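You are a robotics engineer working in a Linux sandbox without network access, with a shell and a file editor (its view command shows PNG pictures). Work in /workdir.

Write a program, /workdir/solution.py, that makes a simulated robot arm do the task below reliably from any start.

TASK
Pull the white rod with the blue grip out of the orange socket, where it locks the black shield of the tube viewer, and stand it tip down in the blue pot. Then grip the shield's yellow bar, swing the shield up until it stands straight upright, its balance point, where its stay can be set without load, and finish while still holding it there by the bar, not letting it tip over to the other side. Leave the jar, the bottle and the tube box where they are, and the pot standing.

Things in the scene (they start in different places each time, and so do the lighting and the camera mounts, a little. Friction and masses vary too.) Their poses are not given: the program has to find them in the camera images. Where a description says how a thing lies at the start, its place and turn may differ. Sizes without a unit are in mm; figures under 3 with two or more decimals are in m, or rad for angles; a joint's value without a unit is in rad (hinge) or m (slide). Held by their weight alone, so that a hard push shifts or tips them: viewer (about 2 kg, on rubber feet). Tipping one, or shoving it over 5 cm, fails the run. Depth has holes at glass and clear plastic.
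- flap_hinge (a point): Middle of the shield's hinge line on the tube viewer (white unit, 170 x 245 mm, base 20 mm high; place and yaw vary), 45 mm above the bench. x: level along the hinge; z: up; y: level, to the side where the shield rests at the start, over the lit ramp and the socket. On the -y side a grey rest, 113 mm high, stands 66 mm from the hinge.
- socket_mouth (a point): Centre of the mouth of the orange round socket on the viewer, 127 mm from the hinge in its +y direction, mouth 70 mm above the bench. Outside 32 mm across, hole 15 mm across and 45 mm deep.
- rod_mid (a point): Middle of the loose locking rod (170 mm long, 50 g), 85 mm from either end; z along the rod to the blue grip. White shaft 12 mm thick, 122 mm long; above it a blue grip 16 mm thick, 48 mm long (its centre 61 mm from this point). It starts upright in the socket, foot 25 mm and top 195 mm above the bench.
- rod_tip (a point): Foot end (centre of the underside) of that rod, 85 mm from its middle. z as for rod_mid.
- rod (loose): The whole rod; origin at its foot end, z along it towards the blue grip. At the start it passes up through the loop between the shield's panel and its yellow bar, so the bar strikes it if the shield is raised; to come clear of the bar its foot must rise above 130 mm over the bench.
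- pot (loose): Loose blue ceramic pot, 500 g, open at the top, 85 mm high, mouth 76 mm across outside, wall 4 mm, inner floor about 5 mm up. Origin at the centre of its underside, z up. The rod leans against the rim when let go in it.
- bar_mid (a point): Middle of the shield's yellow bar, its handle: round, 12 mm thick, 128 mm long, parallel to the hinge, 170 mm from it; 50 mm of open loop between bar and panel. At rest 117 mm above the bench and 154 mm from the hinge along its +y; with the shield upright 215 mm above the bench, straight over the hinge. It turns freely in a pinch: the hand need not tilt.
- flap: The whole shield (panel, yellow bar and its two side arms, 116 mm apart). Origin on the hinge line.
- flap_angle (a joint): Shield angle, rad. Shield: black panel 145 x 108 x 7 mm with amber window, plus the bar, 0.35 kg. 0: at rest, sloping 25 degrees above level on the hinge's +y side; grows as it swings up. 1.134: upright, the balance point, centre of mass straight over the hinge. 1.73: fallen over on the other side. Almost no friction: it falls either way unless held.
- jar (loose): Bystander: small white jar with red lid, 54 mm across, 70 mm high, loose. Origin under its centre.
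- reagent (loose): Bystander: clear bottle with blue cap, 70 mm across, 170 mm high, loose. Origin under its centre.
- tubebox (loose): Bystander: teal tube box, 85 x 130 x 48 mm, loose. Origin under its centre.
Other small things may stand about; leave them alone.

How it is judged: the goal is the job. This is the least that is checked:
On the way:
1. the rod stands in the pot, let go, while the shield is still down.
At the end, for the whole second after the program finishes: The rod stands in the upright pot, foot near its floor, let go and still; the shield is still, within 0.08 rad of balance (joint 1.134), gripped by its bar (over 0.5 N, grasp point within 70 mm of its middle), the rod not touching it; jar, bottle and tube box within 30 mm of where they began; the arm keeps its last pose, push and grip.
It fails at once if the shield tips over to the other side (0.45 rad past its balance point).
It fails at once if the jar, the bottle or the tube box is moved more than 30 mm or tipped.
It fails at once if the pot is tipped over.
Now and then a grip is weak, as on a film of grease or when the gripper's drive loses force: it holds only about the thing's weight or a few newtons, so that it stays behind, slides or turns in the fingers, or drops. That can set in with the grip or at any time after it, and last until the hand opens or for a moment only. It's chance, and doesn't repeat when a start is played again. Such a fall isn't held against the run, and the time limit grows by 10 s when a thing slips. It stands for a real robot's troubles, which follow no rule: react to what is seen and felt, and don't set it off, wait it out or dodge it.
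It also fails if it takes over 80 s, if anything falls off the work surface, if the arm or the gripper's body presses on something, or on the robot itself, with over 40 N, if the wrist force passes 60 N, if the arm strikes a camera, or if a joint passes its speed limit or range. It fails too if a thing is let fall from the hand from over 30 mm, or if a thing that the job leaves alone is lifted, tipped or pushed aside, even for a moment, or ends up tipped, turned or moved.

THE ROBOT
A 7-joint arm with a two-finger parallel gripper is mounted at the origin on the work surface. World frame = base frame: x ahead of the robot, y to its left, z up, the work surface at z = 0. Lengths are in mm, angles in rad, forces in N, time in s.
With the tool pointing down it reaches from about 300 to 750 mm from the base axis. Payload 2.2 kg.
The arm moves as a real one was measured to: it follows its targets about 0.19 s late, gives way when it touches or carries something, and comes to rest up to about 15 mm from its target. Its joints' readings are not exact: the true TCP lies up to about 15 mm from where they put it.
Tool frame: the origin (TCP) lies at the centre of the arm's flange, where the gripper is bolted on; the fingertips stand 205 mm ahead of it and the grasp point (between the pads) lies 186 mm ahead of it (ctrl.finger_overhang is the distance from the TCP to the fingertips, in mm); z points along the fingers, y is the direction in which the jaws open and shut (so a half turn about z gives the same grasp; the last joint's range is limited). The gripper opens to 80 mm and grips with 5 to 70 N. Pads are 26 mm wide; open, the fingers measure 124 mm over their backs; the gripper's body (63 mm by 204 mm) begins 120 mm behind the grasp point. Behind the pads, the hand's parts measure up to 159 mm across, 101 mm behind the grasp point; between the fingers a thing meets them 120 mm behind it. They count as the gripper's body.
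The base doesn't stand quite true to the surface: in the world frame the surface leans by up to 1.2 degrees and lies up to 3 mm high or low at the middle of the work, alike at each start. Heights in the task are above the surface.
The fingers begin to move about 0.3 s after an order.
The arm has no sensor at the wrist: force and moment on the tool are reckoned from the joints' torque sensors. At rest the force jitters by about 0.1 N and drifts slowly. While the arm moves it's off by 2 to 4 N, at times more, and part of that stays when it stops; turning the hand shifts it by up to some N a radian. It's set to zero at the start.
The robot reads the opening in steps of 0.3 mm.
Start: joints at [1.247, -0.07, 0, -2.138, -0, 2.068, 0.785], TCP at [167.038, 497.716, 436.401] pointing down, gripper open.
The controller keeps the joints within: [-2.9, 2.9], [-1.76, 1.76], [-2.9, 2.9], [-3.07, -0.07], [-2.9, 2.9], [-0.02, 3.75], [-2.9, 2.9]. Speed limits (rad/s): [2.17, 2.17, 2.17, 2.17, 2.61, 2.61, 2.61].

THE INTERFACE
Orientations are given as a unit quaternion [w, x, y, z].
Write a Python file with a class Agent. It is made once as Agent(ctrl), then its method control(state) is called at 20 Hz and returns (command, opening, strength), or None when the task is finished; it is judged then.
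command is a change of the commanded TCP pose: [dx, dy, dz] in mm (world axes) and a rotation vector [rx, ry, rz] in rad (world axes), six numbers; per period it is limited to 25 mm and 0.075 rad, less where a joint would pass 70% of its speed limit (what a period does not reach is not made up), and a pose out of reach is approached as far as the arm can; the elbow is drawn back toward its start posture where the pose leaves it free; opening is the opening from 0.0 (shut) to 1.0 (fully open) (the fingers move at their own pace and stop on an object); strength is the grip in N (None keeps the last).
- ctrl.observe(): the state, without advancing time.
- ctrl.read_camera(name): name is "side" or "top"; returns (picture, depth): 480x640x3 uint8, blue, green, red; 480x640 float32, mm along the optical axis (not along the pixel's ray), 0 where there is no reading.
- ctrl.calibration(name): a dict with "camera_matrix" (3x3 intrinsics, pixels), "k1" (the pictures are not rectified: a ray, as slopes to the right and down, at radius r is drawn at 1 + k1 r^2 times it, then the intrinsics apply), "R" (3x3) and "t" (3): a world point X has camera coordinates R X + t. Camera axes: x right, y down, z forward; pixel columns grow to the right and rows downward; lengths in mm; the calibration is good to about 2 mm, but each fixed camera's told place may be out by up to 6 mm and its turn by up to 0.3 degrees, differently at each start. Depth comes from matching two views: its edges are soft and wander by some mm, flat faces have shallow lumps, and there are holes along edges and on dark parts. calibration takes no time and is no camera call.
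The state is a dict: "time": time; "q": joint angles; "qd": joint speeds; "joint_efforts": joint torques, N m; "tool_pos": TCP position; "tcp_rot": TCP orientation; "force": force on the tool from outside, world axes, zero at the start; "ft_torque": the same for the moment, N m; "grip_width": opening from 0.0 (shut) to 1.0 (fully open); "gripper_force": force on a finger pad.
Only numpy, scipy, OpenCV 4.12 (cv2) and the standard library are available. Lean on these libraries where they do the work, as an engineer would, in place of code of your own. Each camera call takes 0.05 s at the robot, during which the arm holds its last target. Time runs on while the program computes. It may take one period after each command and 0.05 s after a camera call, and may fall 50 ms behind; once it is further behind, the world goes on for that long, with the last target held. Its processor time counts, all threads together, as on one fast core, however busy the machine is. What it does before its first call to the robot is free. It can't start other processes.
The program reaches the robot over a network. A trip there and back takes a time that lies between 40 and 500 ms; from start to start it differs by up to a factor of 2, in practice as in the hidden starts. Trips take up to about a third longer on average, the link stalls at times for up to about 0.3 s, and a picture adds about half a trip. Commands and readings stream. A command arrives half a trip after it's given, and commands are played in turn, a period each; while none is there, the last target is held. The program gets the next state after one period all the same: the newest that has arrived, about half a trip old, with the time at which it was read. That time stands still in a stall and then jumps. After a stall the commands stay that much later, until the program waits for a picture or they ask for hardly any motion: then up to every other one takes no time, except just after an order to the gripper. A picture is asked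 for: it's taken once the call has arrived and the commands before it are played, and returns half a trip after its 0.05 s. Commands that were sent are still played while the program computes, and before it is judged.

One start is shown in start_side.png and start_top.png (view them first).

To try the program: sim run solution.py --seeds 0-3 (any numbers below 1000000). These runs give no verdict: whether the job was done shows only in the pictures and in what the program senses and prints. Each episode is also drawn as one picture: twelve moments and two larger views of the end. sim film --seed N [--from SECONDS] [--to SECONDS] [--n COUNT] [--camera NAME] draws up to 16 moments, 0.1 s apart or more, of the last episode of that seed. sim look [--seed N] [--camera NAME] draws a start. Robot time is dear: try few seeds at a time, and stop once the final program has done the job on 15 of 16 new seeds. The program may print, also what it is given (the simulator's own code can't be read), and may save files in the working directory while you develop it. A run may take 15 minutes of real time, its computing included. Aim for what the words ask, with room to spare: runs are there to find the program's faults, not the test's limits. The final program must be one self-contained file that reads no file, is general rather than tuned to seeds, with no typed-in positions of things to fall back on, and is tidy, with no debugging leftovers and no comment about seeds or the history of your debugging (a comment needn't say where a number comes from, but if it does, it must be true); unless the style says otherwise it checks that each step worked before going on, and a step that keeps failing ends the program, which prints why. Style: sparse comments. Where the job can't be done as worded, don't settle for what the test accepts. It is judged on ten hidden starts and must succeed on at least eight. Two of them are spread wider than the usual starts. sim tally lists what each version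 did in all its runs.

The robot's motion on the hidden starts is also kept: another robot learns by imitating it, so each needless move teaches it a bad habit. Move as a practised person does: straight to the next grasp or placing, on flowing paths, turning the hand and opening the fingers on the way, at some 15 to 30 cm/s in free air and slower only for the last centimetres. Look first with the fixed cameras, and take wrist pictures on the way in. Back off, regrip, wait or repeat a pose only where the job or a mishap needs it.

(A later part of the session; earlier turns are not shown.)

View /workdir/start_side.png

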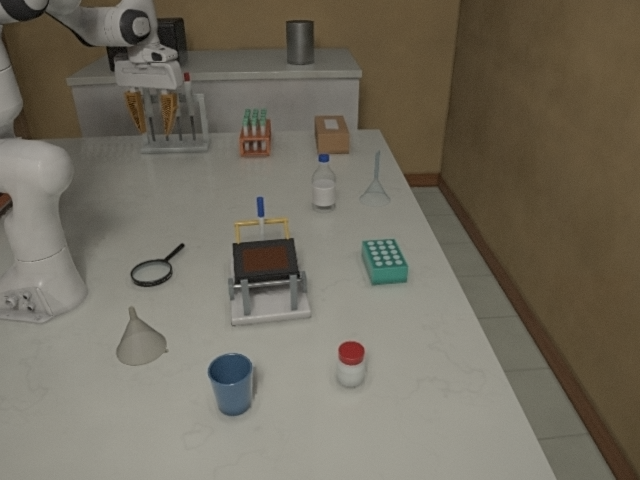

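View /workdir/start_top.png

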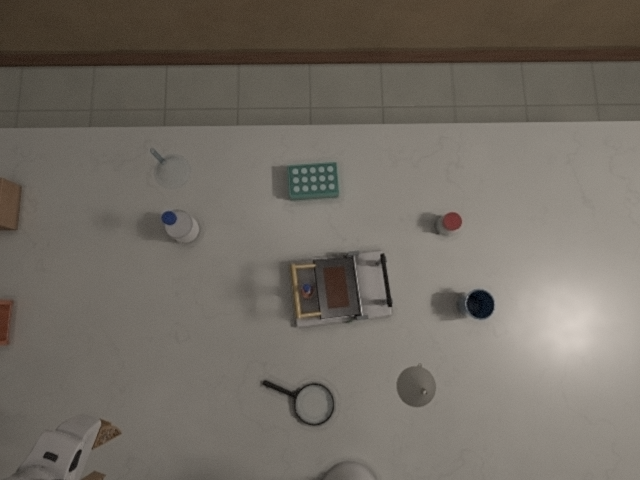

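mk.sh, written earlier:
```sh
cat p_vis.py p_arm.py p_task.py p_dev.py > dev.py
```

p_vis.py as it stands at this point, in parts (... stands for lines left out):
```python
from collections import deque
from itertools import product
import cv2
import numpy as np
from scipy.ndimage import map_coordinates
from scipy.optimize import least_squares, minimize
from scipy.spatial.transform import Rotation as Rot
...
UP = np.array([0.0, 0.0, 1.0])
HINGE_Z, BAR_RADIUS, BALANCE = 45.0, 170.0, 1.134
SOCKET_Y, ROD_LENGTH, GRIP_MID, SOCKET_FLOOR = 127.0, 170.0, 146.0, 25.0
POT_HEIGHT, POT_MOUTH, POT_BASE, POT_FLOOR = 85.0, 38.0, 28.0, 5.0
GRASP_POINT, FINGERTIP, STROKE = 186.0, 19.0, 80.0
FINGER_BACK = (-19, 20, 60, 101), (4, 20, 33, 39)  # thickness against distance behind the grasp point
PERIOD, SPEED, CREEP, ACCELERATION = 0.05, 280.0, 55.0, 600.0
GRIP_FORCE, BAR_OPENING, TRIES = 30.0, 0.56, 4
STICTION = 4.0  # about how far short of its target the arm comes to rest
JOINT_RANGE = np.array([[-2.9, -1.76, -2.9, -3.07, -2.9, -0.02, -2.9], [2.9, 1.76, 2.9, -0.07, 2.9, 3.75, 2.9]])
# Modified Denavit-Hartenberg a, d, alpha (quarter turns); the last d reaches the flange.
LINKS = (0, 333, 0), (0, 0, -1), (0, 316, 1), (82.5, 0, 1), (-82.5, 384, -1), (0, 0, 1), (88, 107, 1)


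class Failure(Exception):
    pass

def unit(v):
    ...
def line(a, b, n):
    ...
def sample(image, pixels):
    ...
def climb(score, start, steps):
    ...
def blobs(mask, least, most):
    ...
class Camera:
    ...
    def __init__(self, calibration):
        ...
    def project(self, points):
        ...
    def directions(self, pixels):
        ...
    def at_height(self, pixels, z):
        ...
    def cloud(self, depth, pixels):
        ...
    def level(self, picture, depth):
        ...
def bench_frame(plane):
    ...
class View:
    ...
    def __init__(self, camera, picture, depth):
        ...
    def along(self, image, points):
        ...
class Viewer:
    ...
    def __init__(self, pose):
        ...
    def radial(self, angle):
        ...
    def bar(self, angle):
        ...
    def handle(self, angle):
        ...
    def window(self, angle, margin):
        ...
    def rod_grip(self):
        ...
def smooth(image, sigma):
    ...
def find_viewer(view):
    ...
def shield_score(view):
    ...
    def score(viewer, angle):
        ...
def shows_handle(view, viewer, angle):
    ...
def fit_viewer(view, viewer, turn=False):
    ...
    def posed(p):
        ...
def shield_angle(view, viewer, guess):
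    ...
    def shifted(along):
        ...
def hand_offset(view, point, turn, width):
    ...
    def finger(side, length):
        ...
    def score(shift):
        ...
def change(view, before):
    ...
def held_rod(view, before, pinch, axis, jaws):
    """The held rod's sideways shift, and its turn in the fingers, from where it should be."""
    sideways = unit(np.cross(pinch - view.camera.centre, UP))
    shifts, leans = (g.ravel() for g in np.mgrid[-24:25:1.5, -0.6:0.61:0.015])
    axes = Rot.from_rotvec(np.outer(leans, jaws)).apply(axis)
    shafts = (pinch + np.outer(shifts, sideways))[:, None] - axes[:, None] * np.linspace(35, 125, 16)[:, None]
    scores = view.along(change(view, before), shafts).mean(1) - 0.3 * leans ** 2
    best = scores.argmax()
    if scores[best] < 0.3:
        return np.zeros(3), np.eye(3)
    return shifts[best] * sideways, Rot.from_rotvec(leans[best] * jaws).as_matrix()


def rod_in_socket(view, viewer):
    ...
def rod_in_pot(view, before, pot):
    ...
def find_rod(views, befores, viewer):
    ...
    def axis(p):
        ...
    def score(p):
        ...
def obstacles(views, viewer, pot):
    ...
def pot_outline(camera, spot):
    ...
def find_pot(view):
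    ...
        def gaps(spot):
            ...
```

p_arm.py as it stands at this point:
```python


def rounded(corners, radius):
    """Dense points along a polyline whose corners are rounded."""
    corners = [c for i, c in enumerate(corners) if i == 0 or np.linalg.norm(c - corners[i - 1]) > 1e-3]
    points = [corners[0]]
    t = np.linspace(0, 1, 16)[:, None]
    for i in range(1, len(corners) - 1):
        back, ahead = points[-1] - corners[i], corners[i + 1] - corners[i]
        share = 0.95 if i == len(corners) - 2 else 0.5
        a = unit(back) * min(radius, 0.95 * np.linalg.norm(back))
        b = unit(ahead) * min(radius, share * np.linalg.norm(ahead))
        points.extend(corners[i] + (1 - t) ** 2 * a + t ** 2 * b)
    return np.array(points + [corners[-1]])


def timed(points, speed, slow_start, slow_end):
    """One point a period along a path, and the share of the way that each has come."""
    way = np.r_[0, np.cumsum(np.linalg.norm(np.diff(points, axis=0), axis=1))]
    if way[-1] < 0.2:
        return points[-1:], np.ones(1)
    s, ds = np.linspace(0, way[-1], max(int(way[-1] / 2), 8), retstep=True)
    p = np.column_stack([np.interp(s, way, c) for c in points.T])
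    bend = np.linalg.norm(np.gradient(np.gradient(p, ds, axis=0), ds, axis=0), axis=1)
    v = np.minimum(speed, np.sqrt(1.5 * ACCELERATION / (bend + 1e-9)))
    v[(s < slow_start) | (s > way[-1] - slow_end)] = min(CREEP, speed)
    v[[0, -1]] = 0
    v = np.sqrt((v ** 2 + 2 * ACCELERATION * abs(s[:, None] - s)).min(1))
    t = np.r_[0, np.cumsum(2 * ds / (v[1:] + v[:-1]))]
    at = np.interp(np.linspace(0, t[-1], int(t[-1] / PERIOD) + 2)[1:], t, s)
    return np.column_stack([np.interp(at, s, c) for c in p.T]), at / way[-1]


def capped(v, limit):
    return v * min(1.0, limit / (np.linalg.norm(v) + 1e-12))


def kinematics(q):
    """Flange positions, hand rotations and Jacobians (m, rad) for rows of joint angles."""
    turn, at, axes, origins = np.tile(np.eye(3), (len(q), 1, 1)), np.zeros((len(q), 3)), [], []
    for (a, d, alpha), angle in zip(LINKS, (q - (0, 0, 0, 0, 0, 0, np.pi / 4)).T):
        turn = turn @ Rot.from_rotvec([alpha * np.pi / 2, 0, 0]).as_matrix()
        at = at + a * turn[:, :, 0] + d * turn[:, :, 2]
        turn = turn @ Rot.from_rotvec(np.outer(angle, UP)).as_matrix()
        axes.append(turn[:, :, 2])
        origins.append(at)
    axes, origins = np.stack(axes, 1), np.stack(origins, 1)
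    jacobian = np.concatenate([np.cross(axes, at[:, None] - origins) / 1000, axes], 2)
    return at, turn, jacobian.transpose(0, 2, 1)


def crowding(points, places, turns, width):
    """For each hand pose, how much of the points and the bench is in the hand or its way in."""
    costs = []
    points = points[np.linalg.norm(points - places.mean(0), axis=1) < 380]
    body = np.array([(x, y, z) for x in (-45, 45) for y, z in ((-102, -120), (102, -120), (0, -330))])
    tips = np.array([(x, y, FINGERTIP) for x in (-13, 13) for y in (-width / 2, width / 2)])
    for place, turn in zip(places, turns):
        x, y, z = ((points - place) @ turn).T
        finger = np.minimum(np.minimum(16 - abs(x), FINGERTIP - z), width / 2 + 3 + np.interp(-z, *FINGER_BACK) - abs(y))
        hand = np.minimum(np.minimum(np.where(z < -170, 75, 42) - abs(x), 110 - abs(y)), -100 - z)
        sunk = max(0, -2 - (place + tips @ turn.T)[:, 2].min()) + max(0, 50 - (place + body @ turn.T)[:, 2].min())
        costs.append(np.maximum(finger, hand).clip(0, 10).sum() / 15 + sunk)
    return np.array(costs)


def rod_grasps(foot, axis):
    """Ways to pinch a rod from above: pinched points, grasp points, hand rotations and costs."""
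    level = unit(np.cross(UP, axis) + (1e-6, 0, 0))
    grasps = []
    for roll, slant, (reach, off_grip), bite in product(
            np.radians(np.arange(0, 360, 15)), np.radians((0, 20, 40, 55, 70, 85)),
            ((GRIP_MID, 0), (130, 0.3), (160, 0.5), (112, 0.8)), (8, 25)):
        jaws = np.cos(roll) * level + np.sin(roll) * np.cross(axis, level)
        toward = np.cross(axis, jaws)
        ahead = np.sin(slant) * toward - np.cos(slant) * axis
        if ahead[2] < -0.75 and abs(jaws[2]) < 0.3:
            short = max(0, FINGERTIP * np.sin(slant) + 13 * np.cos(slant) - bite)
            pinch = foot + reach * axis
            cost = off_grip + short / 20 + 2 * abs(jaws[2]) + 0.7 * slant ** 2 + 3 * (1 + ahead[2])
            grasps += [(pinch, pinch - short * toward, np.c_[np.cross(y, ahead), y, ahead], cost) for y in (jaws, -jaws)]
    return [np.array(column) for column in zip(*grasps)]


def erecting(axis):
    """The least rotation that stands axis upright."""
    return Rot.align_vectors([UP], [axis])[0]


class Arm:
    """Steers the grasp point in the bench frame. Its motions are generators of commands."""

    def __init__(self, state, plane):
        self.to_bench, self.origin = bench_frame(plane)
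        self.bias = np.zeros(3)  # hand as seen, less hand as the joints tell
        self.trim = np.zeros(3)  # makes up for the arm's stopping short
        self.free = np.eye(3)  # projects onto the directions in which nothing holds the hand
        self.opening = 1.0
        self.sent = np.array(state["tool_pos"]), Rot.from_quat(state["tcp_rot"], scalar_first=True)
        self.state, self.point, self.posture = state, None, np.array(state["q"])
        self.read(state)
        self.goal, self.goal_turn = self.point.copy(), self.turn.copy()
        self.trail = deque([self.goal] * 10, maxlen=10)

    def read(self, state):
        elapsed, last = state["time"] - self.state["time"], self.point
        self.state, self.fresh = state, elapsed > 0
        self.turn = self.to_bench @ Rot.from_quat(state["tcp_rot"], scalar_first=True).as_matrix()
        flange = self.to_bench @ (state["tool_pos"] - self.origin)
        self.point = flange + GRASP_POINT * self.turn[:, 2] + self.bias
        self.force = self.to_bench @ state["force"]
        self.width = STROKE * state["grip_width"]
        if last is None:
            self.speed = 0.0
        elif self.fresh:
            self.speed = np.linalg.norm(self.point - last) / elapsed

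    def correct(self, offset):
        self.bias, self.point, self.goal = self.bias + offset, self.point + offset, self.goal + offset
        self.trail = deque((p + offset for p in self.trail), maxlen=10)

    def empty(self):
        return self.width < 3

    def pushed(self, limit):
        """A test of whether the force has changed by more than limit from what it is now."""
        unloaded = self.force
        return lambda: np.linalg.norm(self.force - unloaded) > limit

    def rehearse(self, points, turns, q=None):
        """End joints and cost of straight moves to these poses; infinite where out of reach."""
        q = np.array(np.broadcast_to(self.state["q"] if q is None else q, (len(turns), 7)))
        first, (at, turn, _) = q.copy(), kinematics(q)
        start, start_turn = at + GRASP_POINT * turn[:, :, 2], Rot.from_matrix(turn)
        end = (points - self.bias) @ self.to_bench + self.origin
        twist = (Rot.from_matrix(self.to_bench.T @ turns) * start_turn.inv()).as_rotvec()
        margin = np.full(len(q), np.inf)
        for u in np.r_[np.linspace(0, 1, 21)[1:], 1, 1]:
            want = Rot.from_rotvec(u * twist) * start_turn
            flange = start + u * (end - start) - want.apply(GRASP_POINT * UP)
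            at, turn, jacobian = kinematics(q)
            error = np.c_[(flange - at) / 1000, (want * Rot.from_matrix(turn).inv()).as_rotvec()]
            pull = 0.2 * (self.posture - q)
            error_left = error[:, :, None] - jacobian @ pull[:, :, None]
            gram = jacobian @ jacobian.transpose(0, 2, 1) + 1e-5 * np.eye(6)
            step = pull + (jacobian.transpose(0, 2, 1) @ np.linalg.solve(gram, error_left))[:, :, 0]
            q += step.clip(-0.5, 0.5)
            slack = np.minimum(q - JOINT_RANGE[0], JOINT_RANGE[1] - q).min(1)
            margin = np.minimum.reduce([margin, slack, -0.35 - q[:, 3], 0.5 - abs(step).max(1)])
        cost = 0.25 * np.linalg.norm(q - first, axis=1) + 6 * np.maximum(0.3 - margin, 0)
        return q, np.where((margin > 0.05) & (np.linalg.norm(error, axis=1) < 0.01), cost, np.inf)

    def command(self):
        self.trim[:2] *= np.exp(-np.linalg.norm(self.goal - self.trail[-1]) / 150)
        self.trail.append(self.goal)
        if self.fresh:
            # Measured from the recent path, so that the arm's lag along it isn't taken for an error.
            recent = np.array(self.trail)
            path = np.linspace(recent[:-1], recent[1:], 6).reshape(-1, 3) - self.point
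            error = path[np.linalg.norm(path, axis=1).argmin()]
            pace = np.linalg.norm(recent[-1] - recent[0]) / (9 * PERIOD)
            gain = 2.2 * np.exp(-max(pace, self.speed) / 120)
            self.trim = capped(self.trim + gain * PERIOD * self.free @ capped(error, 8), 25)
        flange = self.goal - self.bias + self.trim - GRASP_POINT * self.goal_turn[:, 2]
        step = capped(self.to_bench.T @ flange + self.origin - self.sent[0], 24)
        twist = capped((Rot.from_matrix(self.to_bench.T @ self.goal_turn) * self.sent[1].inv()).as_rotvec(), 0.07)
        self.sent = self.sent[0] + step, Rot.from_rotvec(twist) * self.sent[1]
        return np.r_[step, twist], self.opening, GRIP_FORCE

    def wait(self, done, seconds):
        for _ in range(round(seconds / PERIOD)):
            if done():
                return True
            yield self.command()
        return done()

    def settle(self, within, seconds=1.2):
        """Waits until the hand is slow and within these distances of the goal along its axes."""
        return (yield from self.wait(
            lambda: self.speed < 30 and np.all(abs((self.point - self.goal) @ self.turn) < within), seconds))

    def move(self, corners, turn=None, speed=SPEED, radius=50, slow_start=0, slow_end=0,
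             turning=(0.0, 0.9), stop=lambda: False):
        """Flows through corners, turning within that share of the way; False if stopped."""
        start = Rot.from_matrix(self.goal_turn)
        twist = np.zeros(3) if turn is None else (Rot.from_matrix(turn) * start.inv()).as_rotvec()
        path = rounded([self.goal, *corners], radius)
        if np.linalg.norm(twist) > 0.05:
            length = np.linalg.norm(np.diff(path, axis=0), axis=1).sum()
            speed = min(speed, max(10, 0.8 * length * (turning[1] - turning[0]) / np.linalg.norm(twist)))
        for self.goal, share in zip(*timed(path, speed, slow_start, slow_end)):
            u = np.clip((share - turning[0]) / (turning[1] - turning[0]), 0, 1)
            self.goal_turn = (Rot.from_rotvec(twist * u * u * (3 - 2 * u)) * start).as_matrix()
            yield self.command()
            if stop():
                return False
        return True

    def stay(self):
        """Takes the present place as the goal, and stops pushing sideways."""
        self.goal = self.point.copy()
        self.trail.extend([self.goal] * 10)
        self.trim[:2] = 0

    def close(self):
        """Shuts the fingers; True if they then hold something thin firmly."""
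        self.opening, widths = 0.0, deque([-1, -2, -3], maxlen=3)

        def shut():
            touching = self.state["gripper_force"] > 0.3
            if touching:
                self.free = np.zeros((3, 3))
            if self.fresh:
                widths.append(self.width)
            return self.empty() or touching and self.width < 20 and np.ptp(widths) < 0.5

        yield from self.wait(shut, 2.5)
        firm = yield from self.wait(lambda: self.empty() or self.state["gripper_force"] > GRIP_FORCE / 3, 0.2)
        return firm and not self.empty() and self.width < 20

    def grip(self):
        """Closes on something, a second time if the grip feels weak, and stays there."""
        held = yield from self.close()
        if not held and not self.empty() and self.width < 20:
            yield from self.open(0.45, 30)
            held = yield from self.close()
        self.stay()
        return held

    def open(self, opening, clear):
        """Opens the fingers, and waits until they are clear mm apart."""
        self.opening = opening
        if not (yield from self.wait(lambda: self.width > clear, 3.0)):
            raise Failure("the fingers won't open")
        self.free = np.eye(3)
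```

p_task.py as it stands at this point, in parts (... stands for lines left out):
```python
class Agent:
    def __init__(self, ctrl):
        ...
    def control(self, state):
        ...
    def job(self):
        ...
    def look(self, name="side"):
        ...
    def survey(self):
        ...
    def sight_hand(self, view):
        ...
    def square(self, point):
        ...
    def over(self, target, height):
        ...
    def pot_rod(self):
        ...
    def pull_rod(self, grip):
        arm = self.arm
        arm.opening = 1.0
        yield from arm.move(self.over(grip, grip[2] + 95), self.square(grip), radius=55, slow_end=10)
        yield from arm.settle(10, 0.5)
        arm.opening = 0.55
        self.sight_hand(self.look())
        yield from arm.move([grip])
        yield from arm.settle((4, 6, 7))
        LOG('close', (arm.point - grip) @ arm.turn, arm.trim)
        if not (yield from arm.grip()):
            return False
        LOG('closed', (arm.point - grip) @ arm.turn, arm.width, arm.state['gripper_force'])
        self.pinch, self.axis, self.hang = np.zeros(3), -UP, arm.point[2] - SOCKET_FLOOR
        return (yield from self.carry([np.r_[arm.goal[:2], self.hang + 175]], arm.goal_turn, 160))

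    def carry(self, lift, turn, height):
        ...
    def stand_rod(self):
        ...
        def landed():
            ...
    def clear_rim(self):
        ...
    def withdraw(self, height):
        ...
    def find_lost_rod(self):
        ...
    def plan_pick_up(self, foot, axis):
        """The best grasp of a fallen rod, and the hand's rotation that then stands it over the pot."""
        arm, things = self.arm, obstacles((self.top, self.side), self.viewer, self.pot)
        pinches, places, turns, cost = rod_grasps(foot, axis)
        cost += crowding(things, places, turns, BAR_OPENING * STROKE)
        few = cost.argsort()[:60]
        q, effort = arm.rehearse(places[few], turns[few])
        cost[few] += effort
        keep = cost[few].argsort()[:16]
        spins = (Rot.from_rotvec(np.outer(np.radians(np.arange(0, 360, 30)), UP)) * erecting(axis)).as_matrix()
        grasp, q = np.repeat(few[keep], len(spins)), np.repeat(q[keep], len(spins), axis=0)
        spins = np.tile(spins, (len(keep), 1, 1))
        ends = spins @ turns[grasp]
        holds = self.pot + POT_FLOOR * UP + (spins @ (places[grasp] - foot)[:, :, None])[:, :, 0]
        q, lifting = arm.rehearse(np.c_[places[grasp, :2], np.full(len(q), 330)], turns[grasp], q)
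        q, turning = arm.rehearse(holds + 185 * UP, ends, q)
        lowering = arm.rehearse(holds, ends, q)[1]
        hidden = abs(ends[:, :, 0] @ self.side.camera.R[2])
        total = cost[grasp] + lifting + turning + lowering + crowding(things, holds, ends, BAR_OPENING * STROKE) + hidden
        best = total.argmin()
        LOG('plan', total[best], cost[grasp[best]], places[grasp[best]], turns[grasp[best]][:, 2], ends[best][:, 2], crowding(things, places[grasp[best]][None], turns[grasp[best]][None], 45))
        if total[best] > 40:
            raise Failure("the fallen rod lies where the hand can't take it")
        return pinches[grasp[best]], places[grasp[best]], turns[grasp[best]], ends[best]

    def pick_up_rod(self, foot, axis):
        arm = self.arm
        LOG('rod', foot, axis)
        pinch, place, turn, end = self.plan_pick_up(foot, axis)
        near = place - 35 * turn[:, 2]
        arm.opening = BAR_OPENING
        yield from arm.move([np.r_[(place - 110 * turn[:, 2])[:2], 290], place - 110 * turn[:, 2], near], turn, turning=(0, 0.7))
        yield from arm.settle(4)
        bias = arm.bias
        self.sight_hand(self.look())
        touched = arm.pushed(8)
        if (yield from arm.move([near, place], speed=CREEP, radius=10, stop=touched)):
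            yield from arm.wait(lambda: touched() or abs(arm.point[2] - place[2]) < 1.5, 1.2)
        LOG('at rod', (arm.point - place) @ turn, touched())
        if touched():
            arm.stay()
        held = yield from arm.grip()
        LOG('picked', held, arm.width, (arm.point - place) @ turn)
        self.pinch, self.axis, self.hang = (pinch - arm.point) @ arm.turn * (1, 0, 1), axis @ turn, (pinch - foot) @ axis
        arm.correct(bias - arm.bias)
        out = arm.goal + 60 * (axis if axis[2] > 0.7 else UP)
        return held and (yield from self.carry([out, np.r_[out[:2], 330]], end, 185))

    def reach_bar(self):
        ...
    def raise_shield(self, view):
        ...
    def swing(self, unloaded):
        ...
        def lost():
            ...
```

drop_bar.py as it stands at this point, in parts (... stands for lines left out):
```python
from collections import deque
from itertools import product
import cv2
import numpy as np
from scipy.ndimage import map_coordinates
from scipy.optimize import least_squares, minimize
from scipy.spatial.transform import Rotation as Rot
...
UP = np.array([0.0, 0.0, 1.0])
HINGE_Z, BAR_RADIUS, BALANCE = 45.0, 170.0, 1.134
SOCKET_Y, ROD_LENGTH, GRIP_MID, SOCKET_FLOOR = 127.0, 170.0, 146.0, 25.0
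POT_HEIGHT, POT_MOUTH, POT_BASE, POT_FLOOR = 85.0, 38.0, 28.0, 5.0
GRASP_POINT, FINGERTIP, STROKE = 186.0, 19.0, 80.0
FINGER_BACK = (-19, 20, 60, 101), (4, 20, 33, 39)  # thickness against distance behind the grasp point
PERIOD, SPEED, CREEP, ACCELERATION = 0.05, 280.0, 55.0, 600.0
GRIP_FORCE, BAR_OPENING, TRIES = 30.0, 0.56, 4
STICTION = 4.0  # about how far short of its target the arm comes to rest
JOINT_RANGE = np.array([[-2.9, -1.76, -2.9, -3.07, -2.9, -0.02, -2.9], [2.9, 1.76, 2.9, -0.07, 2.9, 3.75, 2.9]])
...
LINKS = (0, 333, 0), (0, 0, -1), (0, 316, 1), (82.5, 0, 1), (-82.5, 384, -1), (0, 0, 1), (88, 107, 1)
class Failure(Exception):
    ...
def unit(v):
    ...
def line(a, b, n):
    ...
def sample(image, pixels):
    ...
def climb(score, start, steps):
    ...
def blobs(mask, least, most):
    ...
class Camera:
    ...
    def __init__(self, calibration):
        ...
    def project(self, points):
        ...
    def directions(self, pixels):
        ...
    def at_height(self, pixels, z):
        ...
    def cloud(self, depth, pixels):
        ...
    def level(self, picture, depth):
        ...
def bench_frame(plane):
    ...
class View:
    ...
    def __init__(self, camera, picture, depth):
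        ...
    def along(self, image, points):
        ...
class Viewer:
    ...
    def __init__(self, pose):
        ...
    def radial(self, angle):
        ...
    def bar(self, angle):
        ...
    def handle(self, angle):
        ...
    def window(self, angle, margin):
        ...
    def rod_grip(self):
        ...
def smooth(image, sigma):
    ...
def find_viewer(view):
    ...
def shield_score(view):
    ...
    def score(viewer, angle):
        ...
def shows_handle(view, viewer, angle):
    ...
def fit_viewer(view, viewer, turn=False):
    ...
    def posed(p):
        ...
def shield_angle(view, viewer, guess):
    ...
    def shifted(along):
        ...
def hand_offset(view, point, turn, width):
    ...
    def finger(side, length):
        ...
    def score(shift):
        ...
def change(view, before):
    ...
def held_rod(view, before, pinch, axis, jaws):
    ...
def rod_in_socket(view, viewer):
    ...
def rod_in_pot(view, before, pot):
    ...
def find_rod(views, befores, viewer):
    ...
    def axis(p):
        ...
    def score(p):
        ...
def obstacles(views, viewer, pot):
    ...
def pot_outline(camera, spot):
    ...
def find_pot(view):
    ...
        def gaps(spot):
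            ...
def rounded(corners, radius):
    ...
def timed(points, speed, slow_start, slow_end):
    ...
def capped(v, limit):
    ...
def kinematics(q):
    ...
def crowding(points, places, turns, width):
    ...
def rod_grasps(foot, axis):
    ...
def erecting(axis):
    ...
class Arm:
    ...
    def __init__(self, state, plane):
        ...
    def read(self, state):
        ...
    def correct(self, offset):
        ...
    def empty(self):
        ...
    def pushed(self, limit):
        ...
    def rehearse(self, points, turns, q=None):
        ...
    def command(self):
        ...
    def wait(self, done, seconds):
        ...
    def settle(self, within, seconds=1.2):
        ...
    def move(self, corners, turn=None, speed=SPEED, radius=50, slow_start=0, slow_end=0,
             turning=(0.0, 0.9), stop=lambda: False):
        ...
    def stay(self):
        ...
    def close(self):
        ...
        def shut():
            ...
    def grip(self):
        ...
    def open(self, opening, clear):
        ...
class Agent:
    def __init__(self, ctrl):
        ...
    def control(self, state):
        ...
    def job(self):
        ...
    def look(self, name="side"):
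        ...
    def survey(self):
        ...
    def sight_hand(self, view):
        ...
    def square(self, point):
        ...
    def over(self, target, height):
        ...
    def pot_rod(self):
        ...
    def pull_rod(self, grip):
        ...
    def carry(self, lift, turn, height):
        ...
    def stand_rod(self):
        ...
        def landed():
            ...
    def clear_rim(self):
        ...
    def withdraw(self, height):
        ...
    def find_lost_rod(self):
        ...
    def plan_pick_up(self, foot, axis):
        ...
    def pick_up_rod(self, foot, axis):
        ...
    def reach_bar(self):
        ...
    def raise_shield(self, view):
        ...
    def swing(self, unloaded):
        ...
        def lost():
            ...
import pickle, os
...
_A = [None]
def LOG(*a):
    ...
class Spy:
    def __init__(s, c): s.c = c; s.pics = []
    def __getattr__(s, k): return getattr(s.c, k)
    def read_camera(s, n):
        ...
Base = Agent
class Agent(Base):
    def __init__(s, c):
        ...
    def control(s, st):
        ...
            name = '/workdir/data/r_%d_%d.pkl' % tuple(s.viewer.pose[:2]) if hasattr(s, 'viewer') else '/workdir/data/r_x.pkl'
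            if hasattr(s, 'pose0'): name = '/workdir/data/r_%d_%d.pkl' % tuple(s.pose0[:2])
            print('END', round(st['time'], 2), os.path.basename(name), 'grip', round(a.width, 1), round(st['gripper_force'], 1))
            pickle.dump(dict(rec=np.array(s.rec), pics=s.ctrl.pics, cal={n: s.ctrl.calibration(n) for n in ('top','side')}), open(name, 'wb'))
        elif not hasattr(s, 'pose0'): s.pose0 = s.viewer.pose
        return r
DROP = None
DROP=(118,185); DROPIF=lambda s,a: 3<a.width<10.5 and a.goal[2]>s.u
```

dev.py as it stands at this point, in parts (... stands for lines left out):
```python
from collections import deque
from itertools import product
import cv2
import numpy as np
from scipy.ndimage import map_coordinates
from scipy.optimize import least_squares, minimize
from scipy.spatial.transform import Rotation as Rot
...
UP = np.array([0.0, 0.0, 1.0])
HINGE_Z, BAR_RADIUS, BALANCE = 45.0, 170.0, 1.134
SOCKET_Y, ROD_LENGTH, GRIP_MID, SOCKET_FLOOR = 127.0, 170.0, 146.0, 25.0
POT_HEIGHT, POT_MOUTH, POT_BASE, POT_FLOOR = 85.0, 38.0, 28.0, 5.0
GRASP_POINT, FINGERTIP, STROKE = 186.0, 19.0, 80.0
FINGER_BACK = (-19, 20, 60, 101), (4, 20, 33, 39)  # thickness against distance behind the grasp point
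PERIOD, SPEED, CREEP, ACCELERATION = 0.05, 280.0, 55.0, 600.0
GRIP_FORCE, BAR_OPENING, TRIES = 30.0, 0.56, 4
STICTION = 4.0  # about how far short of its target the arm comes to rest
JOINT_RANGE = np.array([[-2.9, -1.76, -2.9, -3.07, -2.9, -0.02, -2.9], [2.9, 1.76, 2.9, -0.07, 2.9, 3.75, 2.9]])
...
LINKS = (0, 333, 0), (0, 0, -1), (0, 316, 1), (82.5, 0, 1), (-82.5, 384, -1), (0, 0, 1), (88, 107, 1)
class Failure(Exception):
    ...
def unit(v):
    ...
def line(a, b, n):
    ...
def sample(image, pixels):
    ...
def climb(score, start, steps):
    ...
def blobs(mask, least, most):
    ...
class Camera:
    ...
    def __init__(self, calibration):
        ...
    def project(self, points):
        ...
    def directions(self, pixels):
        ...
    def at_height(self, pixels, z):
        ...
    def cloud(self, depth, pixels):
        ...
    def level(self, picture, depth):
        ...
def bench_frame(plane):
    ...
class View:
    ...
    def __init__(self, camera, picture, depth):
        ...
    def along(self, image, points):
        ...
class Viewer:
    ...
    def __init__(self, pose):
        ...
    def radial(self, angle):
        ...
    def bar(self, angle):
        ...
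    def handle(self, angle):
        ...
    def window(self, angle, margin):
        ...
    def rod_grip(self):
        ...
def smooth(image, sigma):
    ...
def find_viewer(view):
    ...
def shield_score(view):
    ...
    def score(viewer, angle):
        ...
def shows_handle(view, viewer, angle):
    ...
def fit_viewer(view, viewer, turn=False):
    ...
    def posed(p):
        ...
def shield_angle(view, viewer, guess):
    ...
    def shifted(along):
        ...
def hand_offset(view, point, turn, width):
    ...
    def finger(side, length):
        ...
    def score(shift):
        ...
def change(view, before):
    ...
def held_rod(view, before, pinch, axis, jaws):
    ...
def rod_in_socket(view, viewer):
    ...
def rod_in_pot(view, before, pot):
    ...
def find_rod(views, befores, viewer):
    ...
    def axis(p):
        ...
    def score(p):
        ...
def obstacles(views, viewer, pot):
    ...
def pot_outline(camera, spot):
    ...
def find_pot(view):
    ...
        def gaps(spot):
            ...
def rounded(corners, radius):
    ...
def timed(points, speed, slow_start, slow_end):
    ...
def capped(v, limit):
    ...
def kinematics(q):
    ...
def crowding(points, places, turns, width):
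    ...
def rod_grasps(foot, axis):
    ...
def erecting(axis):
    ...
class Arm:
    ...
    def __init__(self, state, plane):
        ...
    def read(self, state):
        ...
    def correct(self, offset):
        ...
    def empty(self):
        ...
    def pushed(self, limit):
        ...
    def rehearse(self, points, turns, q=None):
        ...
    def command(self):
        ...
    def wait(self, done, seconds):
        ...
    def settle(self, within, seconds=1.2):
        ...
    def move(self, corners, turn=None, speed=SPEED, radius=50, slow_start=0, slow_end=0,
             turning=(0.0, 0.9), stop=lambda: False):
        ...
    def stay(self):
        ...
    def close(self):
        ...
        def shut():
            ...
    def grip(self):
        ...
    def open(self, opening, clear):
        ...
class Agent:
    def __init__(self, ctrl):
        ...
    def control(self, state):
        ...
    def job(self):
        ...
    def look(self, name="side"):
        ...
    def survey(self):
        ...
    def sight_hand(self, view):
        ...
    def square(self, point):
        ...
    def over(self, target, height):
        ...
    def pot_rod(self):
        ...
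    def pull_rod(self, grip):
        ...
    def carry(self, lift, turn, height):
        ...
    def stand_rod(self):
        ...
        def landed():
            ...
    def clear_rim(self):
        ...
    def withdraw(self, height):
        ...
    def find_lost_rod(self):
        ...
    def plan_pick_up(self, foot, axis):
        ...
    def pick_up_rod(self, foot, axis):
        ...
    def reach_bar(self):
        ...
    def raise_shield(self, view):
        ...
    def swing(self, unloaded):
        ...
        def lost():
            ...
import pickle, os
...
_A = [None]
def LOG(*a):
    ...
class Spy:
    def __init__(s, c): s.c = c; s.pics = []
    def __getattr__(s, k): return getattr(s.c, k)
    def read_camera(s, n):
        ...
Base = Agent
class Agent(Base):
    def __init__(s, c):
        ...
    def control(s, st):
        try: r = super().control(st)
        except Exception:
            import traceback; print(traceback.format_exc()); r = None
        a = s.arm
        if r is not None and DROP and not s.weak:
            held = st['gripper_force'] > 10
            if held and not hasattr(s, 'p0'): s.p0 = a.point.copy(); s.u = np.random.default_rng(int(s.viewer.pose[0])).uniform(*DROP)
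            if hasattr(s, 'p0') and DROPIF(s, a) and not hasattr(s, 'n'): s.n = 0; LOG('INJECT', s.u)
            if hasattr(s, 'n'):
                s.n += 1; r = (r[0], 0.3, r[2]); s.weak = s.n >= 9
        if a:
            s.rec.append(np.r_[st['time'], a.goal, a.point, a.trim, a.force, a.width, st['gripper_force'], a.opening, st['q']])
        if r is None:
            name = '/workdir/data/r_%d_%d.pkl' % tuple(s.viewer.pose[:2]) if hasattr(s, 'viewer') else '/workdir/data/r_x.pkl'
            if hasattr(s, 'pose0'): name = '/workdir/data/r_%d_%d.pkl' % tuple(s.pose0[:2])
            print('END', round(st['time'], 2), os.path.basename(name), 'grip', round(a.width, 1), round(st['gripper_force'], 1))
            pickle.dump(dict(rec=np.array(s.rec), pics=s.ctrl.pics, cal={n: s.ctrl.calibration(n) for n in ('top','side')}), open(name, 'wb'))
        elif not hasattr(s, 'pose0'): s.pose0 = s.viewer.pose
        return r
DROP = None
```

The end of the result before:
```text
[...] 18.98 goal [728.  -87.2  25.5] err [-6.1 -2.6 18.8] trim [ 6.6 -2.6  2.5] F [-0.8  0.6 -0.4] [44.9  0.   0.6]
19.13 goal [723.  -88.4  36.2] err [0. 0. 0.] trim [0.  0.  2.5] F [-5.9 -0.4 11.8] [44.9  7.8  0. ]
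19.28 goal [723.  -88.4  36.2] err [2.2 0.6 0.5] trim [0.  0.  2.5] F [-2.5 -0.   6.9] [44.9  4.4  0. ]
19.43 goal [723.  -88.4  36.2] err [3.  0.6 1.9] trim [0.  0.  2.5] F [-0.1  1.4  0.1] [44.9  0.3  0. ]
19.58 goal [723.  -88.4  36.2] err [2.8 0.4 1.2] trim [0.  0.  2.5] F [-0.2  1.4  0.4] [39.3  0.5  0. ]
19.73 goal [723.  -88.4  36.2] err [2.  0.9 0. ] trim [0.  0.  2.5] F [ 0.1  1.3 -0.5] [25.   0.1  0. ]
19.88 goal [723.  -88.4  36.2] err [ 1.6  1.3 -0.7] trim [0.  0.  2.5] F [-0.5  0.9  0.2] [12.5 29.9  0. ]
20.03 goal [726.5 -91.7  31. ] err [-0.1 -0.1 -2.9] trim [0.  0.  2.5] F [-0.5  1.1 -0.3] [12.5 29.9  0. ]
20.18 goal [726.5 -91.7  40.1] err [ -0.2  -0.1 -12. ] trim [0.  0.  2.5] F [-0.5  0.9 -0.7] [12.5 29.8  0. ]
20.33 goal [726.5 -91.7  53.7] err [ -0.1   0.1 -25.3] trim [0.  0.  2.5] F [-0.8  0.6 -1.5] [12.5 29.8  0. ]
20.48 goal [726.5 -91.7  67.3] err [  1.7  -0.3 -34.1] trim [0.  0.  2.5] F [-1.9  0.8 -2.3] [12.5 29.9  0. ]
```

```bash
cd /workdir; python3 - <<'E'
def sub(f,pairs):
    s=open(f).read()
    for a,b in pairs:
        assert a in s,a
        s=s.replace(a,b)
    open(f,'w').write(s)
sub('p_vis.py',[
('''    scores = view.along(change(view, before), shafts).mean(1) - 0.3 * leans ** 2
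''','''    fresh = change(view, before)
    beside = view.along(fresh, shafts + 22 * sideways) + view.along(fresh, shafts - 22 * sideways)
    scores = (view.along(fresh, shafts) - beside / 2).mean(1) - 0.3 * leans ** 2
'''),
("# Modified Den","JOINT_SPEED = np.array([2.17, 2.17, 2.17, 2.17, 2.61, 2.61, 2.61])\n# Modified Den")])
sub('p_arm.py',[
('''        for self.goal, share in zip(*timed(path, speed, slow_start, slow_end)):
            u = np.clip((share - turning[0]) / (turning[1] - turning[0]), 0, 1)
            self.goal_turn = (Rot.from_rotvec(twist * u * u * (3 - 2 * u)) * start).as_matrix()
            yield self.command()
            if stop():
                return False
        return True
''','''        points, share = timed(path, speed, slow_start, slow_end)
        u = ((share - turning[0]) / (turning[1] - turning[0])).clip(0, 1)
        poses = np.vstack([np.r_[self.goal, 0, 0, 0], np.c_[points, np.outer(u * u * (3 - 2 * u), twist)]])
        at = 0.0
        while at < len(points):
            at += self.pace(poses[int(at) + 1] - poses[int(at)])
            pose = np.array([np.interp(at, np.arange(len(poses)), column) for column in poses.T])
            self.goal, self.goal_turn = pose[:3], (Rot.from_rotvec(pose[3:]) * start).as_matrix()
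            yield self.command()
            if stop():
                return False
        return True

    def pace(self, step):
        """The share of a step that fits in one period with the joints well under their speed limits."""
        flange = step[:3] - np.cross(step[3:], GRASP_POINT * self.turn[:, 2])
        jacobian = kinematics(np.array([self.state["q"]]))[2][0]
        rates = np.linalg.pinv(jacobian, 1e-2) @ np.r_[flange / 1000, step[3:]] / PERIOD
        return 0.42 / max(0.42, (abs(rates) / JOINT_SPEED).max())
'''),
('''        flange = self.goal - self.bias''','''            if pace < 1 and self.speed < 15 and np.trace(self.free) == 3:
                self.resync()
        flange = self.goal - self.bias'''),
('''    def wait(self''','''    def resync(self):
        """A gap at rest that friction can't explain is motion that the controller dropped."""
        gap = self.sent[0] - self.state["tool_pos"]
        twist = (self.sent[1] * Rot.from_quat(self.state["tcp_rot"], scalar_first=True).inv()).as_rotvec()
        self.sent = (self.sent[0] - 0.1 * (gap - capped(gap, 15)),
                     Rot.from_rotvec(-0.1 * (twist - capped(twist, 0.045))) * self.sent[1])

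    def wait(self'''),
("pace = np.linalg.norm(recent","haste = np.linalg.norm(recent"),("max(pace, self","max(haste, self"),("if pace < 1","if haste < 1"),
])
sub('p_task.py',[
('''        hidden = abs(ends[:, :, 0] @ self.side.camera.R[2])
''','''        away = unit((self.pot - self.side.camera.centre) * (1, 1, 0))
        hidden = 1 - abs(ends[:, :, 1] @ away) + 5 * np.maximum(ends[:, :, 2] @ away - 0.3, 0)
'''),
('''        self.pinch, self.axis, self.hang = (pinch - arm.point) @ arm.turn * (1, 0, 1), axis @ turn, (pinch - foot) @ axis
''','''        self.pinch = ((pinch - arm.point) @ arm.turn).clip((-20, 0, -15), (20, 0, 15))
        self.axis, self.hang = axis @ turn, (pinch - foot) @ axis
'''),
('''        self.pinch, self.axis, self.hang = np.zeros(3)''','''        jaws = arm.turn[:, 1]
        arm.correct(jaws * ((grip - arm.point) @ jaws))  # closing has centred the hand on the rod
        self.pinch, self.axis, self.hang = np.zeros(3)'''),
("arm.goal_turn, 160))","arm.goal_turn, 165))"),
])
E
sh mk.sh; F='hand|close|viewer|placed|released|rodfit|drawn'; sim run drop_early.py --seeds 15-18 | grep -Ev "$F"; sim run drop_bar.py --seeds 19-20 | grep -Ev "$F"
```

```text
seed 15: ran (24.81 s, 0.17 s of it while the program computed)
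  peaks (forces smoothed over 0.04 s; joint_speed as a share of its limit): {'wrist_N': 8.41, 'joint_speed': 0.3}
  printed:
    5.53 INJECT 81.596
    6.62 LOST [517.88 120.43 318.14] 1.739
    14.50 held [ 8.82  1.81 -0.  ] [ 0.01  0.03 -0.  ] [ -2.06   1.17 260.38] 13.217 29.989
    20.24 inpot True
    20.93 seat [0.87 3.29 1.48] 8.696
    23.48 angle 1.12 1.128 2.568 [-0.25  1.34 -0.35]
    END 23.34 r_480_152.pkl grip 8.7 30.0
seed 16: ran (23.62 s, 0.18 s of it while the program computed)
  peaks (forces smoothed over 0.04 s; joint_speed as a share of its limit): {'wrist_N': 6.04, 'joint_speed': 0.23}
  printed:
    5.20 INJECT 21.805
    6.35 LOST [583.84 156.31 319.94] 1.043
    13.61 held [-4.5  -0.13  0.  ] [ 0.02 -0.12 -0.  ] [ -1.32   1.56 257.3 ] 13.217 29.93
    18.70 inpot True
    19.40 seat [-1.75  0.97  3.47] 8.696
    22.28 angle 1.136 1.142 1.264 [-1.37 -1.6  -1.55]
    END 22.1 r_603_96.pkl grip 8.7 30.0
seed 17: ran (23.52 s, 0.18 s of it while the program computed)
  peaks (forces smoothed over 0.04 s; joint_speed as a share of its limit): {'wrist_N': 7.43, 'joint_speed': 0.24}
  printed:
    4.72 INJECT 22.514
    5.83 LOST [511.59 203.04 323.84] 1.391
    13.49 held [ 8.84  1.67 -0.  ] [ 0.01 -0.04  0.  ] [ -2.21  -0.19 258.87] 13.217 29.994
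    19.36 inpot True
    20.06 seat [-1.63 -0.77  3.4 ] 8.696
    22.20 angle 1.142 1.143 1.585 [-0.23 -1.68  0.16]
    END 22.06 r_536_137.pkl grip 8.7 30.0
seed 18: ran (25.53 s, 0.19 s of it while the program computed)
  peaks (forces smoothed over 0.04 s; joint_speed as a share of its limit): {'wrist_N': 7.41, 'joint_speed': 0.28}
  printed:
    5.63 INJECT 67.558
    6.73 LOST [536.87 185.89 319.68] 2.435
    15.18 held [ 3.  -0.1  0. ] [-0.   -0.01  0.  ] [ -5.98   1.17 256.71] 13.217 30.0
    21.26 inpot True
    21.96 seat [-1.08  0.14  3.07] 8.696
    24.19 angle 1.115 1.122 2.878 [0.33 2.07 0.63]
    END 24.01 r_495_184.pkl grip 8.7 30.0
4 run
seed 19: ran (17.72 s, 0.17 s of it while the program computed)
  peaks (forces smoothed over 0.04 s; joint_speed as a share of its limit): {'wrist_N': 8.23, 'joint_speed': 0.28}
  printed:
    8.33 held [ 4.5   0.06 -0.  ] [-0.04 -0.05  0.  ] [ -1.56   1.38 258.46] 13.217 29.991
    13.45 inpot True
    14.16 seat [-0.54  4.38  2.41] 8.696
    14.75 INJECT 170.359
    16.38 angle 1.127 1.129 -2.562 [ 9.1  -6.43 -0.77]
    END 16.21 r_517_24.pkl grip 8.7 30.0
seed 20: ran (18.64 s, 0.17 s of it while the program computed)
  peaks (forces smoothed over 0.04 s; joint_speed as a share of its limit): {'wrist_N': 6.85, 'joint_speed': 0.24}
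  printed:
    7.89 held [ 3.   -0.03  0.  ] [-0.    0.01 -0.  ] [ -4.42  -0.92 261.36] 14.261 7.707
    13.58 inpot True
    14.28 seat [ 0.14  2.4  -0.34] 6.957
    14.83 INJECT 169.219
    17.32 angle 1.13 1.14 -0.536 [ 3.08 -0.27 -6.21]
    END 17.13 r_546_112.pkl grip 7.0 30.0
2 run
```

```bash
cd /workdir; cat >> mk.sh <<'E'
sed -i 's/DROP=(118,185)/DROP=(112,135)/; s/(r\[0\], 0.3, r\[2\])/(r[0], 0.6, r[2])/; s/s.n >= 9/s.n >= 12/' drop_bar.py
(cat dev.py; echo "DROP=(115,190); DROPIF=lambda s,a: np.linalg.norm(a.goal-s.p0)>s.u") > drop_mid.py
E
sh mk.sh; F='hand|close|viewer|placed|released|drawn'; sim run drop_bar.py --seeds 21-22 | grep -Ev "$F"; sim run drop_mid.py --seeds 23-26 | grep -Ev "$F"; ls -t pics | head -6
```

```text
seed 21: ran (18.52 s, 0.17 s of it while the program computed)
  peaks (forces smoothed over 0.04 s; joint_speed as a share of its limit): {'wrist_N': 6.9, 'joint_speed': 0.31}
  printed:
    8.77 held [ 1.48 -0.22  0.  ] [-0. -0.  0.] [ -2.7   -0.64 264.5 ] 13.217 29.903
    14.19 inpot True
    14.90 seat [-0.43  0.68 -1.27] 8.696
    15.00 INJECT 121.478
    17.18 angle 1.134 1.141 1.991 [11.8  -3.77  1.2 ]
    END 16.95 r_625_-1.pkl grip 8.7 30.0
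seed 22: ran (18.02 s, 0.17 s of it while the program computed)
  peaks (forces smoothed over 0.04 s; joint_speed as a share of its limit): {'wrist_N': 5.94, 'joint_speed': 0.25}
  printed:
    8.68 held [11.38  3.81 -0.  ] [ 0.   -0.01  0.  ] [ -3.06  -1.28 262.04] 12.174 30.0
    13.91 inpot True
    14.61 seat [-0.23 -1.03  2.42] 6.957
    14.86 INJECT 129.587
    16.69 angle 1.12 1.121 -3.185 [ 1.13  2.35 -4.03]
    END 16.56 r_491_-75.pkl grip 7.0 29.9
2 run
seed 23: ran (47.02 s, 1.81 s of it while the program computed)
  peaks (forces smoothed over 0.04 s; joint_speed as a share of its limit): {'wrist_N': 2.41, 'joint_speed': 0.3}
  printed:
    5.60 INJECT 152.881
    6.70 LOST [473.46 -57.08 317.  ] 2.087
    11.75 rodfit [494.07 -49.91  16.97   1.56  -0.55] 3.044
    12.27 rodfit [494.05 -49.55  17.1    1.57  -0.56] 3.09
    12.27 rod [ 494.41 -173.47   94.3 ] [-0.    0.85 -0.53]
    12.27 plan 7.367 5.733 [497.24 -72.24  44.97] [-0.26 -0.58 -0.77] [-0.7  -0.71 -0.09] [0.34]
    18.54 at rod [-0.17  0.6  -1.64] False
    19.40 picked False 2.435 [-0.15 -0.08  0.44]
    19.40 LOST [501.2  -72.06  45.4 ] 2.435
    24.85 rodfit [494.22 -49.38  17.29   1.56  -0.57] 3.114
    25.32 rodfit [493.42 -49.84  16.99   1.58  -0.55] 3.02
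    25.32 rod [ 494.25 -174.24   93.42] [-0.01  0.85 -0.52]
    25.32 plan 7.291 5.695 [496.69 -72.69  44.72] [-0.25 -0.58 -0.77] [-0.7  -0.71 -0.09] [0.39]
    31.57 at rod [-0.17  0.32 -1.94] False
    32.42 picked False 2.435 [-0.   -0.43  0.57]
    32.42 LOST [501.07 -73.24  44.23] 2.435
    37.87 rodfit [493.7  -50.27  17.23   1.58  -0.56] 3.017
    38.38 rodfit [494.45 -49.74  16.99   1.57  -0.55] 3.016
    38.38 rod [ 494.4  -174.17   93.37] [ 0.    0.85 -0.52]
    38.38 plan 7.232 5.647 [497.57 -72.62  44.7 ] [-0.26 -0.58 -0.77] [-0.7  -0.7  -0.09] [0.35]
    44.73 at rod [-0.51  1.19 -1.98] False
    45.64 picked False 1.043 [-0.    0.07  0.49]
    Stopped: the rod can't be got into the pot
    END 45.64 r_469_70.pkl grip 1.0 0.0
seed 24: ran (38.18 s, 0.75 s of it while the program computed)
  peaks (forces smoothed over 0.04 s; joint_speed as a share of its limit): {'wrist_N': 7.12, 'joint_speed': 0.39}
  printed:
    6.05 INJECT 123.268
    7.20 LOST [611.69   9.19 321.21] 1.391
    12.28 rodfit [626.45 104.12 104.62   4.62   0.35] 3.167
    12.89 rodfit [626.4  104.41 103.78   4.63   0.31] 3.135
    12.89 rod [638.4  242.89  59.11] [-0.08 -0.95  0.31]
    12.89 plan 2.186 1.177 [626.4  104.41 103.78] [ 0.05  0.53 -0.85] [-0.37 -0.53 -0.77] [0.]
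    19.18 at rod [-1.76 -1.03 -0.61] False
    20.08 picked True 12.522 [ 0.57 -0.18  0.44]
    24.80 held [-6.  0. -0.] [-0.18  0.13  0.01] [ -1.96   1.81 253.25] 12.87 30.0
    26.37 held [-4.5  0.1 -0. ] [-0.21  0.15 -0.  ] [  9.79  -7.89 258.97] 12.87 30.0
    33.88 inpot True
    34.58 seat [0.62 1.67 1.6 ] 8.696
    36.83 angle 1.125 1.134 -0.06 [ 1.01 -0.09  0.46]
    END 36.62 r_605_75.pkl grip 8.7 30.0
seed 25: ran (39.72 s, 0.92 s of it while the program computed)
  peaks (forces smoothed over 0.04 s; joint_speed as a share of its limit): {'wrist_N': 7.98, 'joint_speed': 0.42}
  printed:
    5.56 INJECT 128.68
    6.66 LOST [531.7  -28.71 317.77] 2.087
    11.43 rodfit [555.94 -95.84   6.34   1.85  -0.  ] 2.493
    11.93 rodfit [557.11 -98.66   7.2    1.9   -0.01] 2.519
    12.41 rodfit [556.43 -96.48   6.52   1.89  -0.  ] 2.51
    12.41 rod [ 602.85 -234.9     7.15] [-0.32  0.95 -0.  ]
    12.41 plan 3.492 2.526 [556.41 -96.43  18.59] [ 0.03 -0.09 -1.  ] [ 0.94  0.32 -0.09] [0.]
    18.47 at rod [-1.49  2.38 -6.72] True
    19.32 picked True 12.87 [ 0.19  0.5  -7.34]
    25.13 held [13.44  1.28 -0.  ] [-0.03  0.1   0.  ] [-16.6    1.84 255.09] 12.87 29.956
    34.41 inpot True
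    35.11 seat [2.84 2.98 4.11] 8.696
    38.38 angle 1.137 1.142 -0.386 [-2.28 -1.81  0.36]
    END 38.11 r_563_48.pkl grip 8.7 30.0
seed 26: ran (61.83 s, 1.97 s of it while the program computed)
  peaks (forces smoothed over 0.04 s; joint_speed as a share of its limit): {'wrist_N': 7.44, 'joint_speed': 0.51}
  printed:
    5.94 INJECT 149.807
    7.04 LOST [ 432.88 -178.93  312.96] 2.435
    12.20 rodfit [ 472.18 -226.49    8.06    1.59   -0.1 ] 2.828
    12.68 rodfit [ 473.12 -227.88   18.51    1.61   -0.64] 2.945
    13.18 rodfit [ 472.11 -225.69    7.55    1.58   -0.07] 2.729
    13.72 rodfit [ 472.21 -226.04    8.31    1.59   -0.11] 2.807
    13.72 rod [ 474.6  -371.14   24.28] [-0.02  0.99 -0.11]
    13.72 plan 6.227 5.178 [ 476.44 -258.26   25.76] [-0.24 -0.44 -0.86] [-0.9  -0.26 -0.34] [1.36]
    20.78 at rod [ 1.03 -1.03 -3.98] False
    21.68 picked True 9.391 [ 2.59 -0.35  1.31]
    27.91 held [ 0.  0. -0.] [-0.02  0.07 -0.  ] [ 13.81   0.31 218.59] 9.391 29.982
    33.46 inpot False
    33.46 LOST [493.36  80.32 113.55] 44.87
    38.17 rodfit [ 394.12 -307.19  142.29    4.69    0.97] 1.841
    38.66 rodfit [ 394.23 -304.14  155.95    4.65    1.12] 1.772
    39.13 rodfit [ 394.27 -305.79  150.72    4.68    1.02] 1.795
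    39.62 rodfit [ 394.7  -303.16  151.39    4.64    1.09] 1.772
    39.62 rod [ 399.45 -236.28   21.7 ] [-0.03 -0.46  0.89]
    39.62 plan 1.679 0.902 [ 394.7  -303.16  151.39] [ 0.01  0.13 -0.99] [ 0.34 -0.02 -0.94] [0.]
    46.85 at rod [-1.4   0.45 -1.19] False
    47.70 picked True 12.522 [-0.58  0.33  0.96]
    52.26 held [17.62  3.7  -0.  ] [0.01 0.12 0.  ] [ -5.74  -1.07 263.53] 12.522 29.995
    57.18 inpot True
    57.88 seat [-0.12  3.44  3.25] 9.043
    60.50 angle 1.115 1.126 2.786 [-1.81  1.33 -0.15]
    END 60.33 r_497_-71.pkl grip 8.7 30.0
4 run
film_41_26.png
film_41_25.png
film_41_24.png
film_41_23.png
film_37_22.png
film_37_21.png
```

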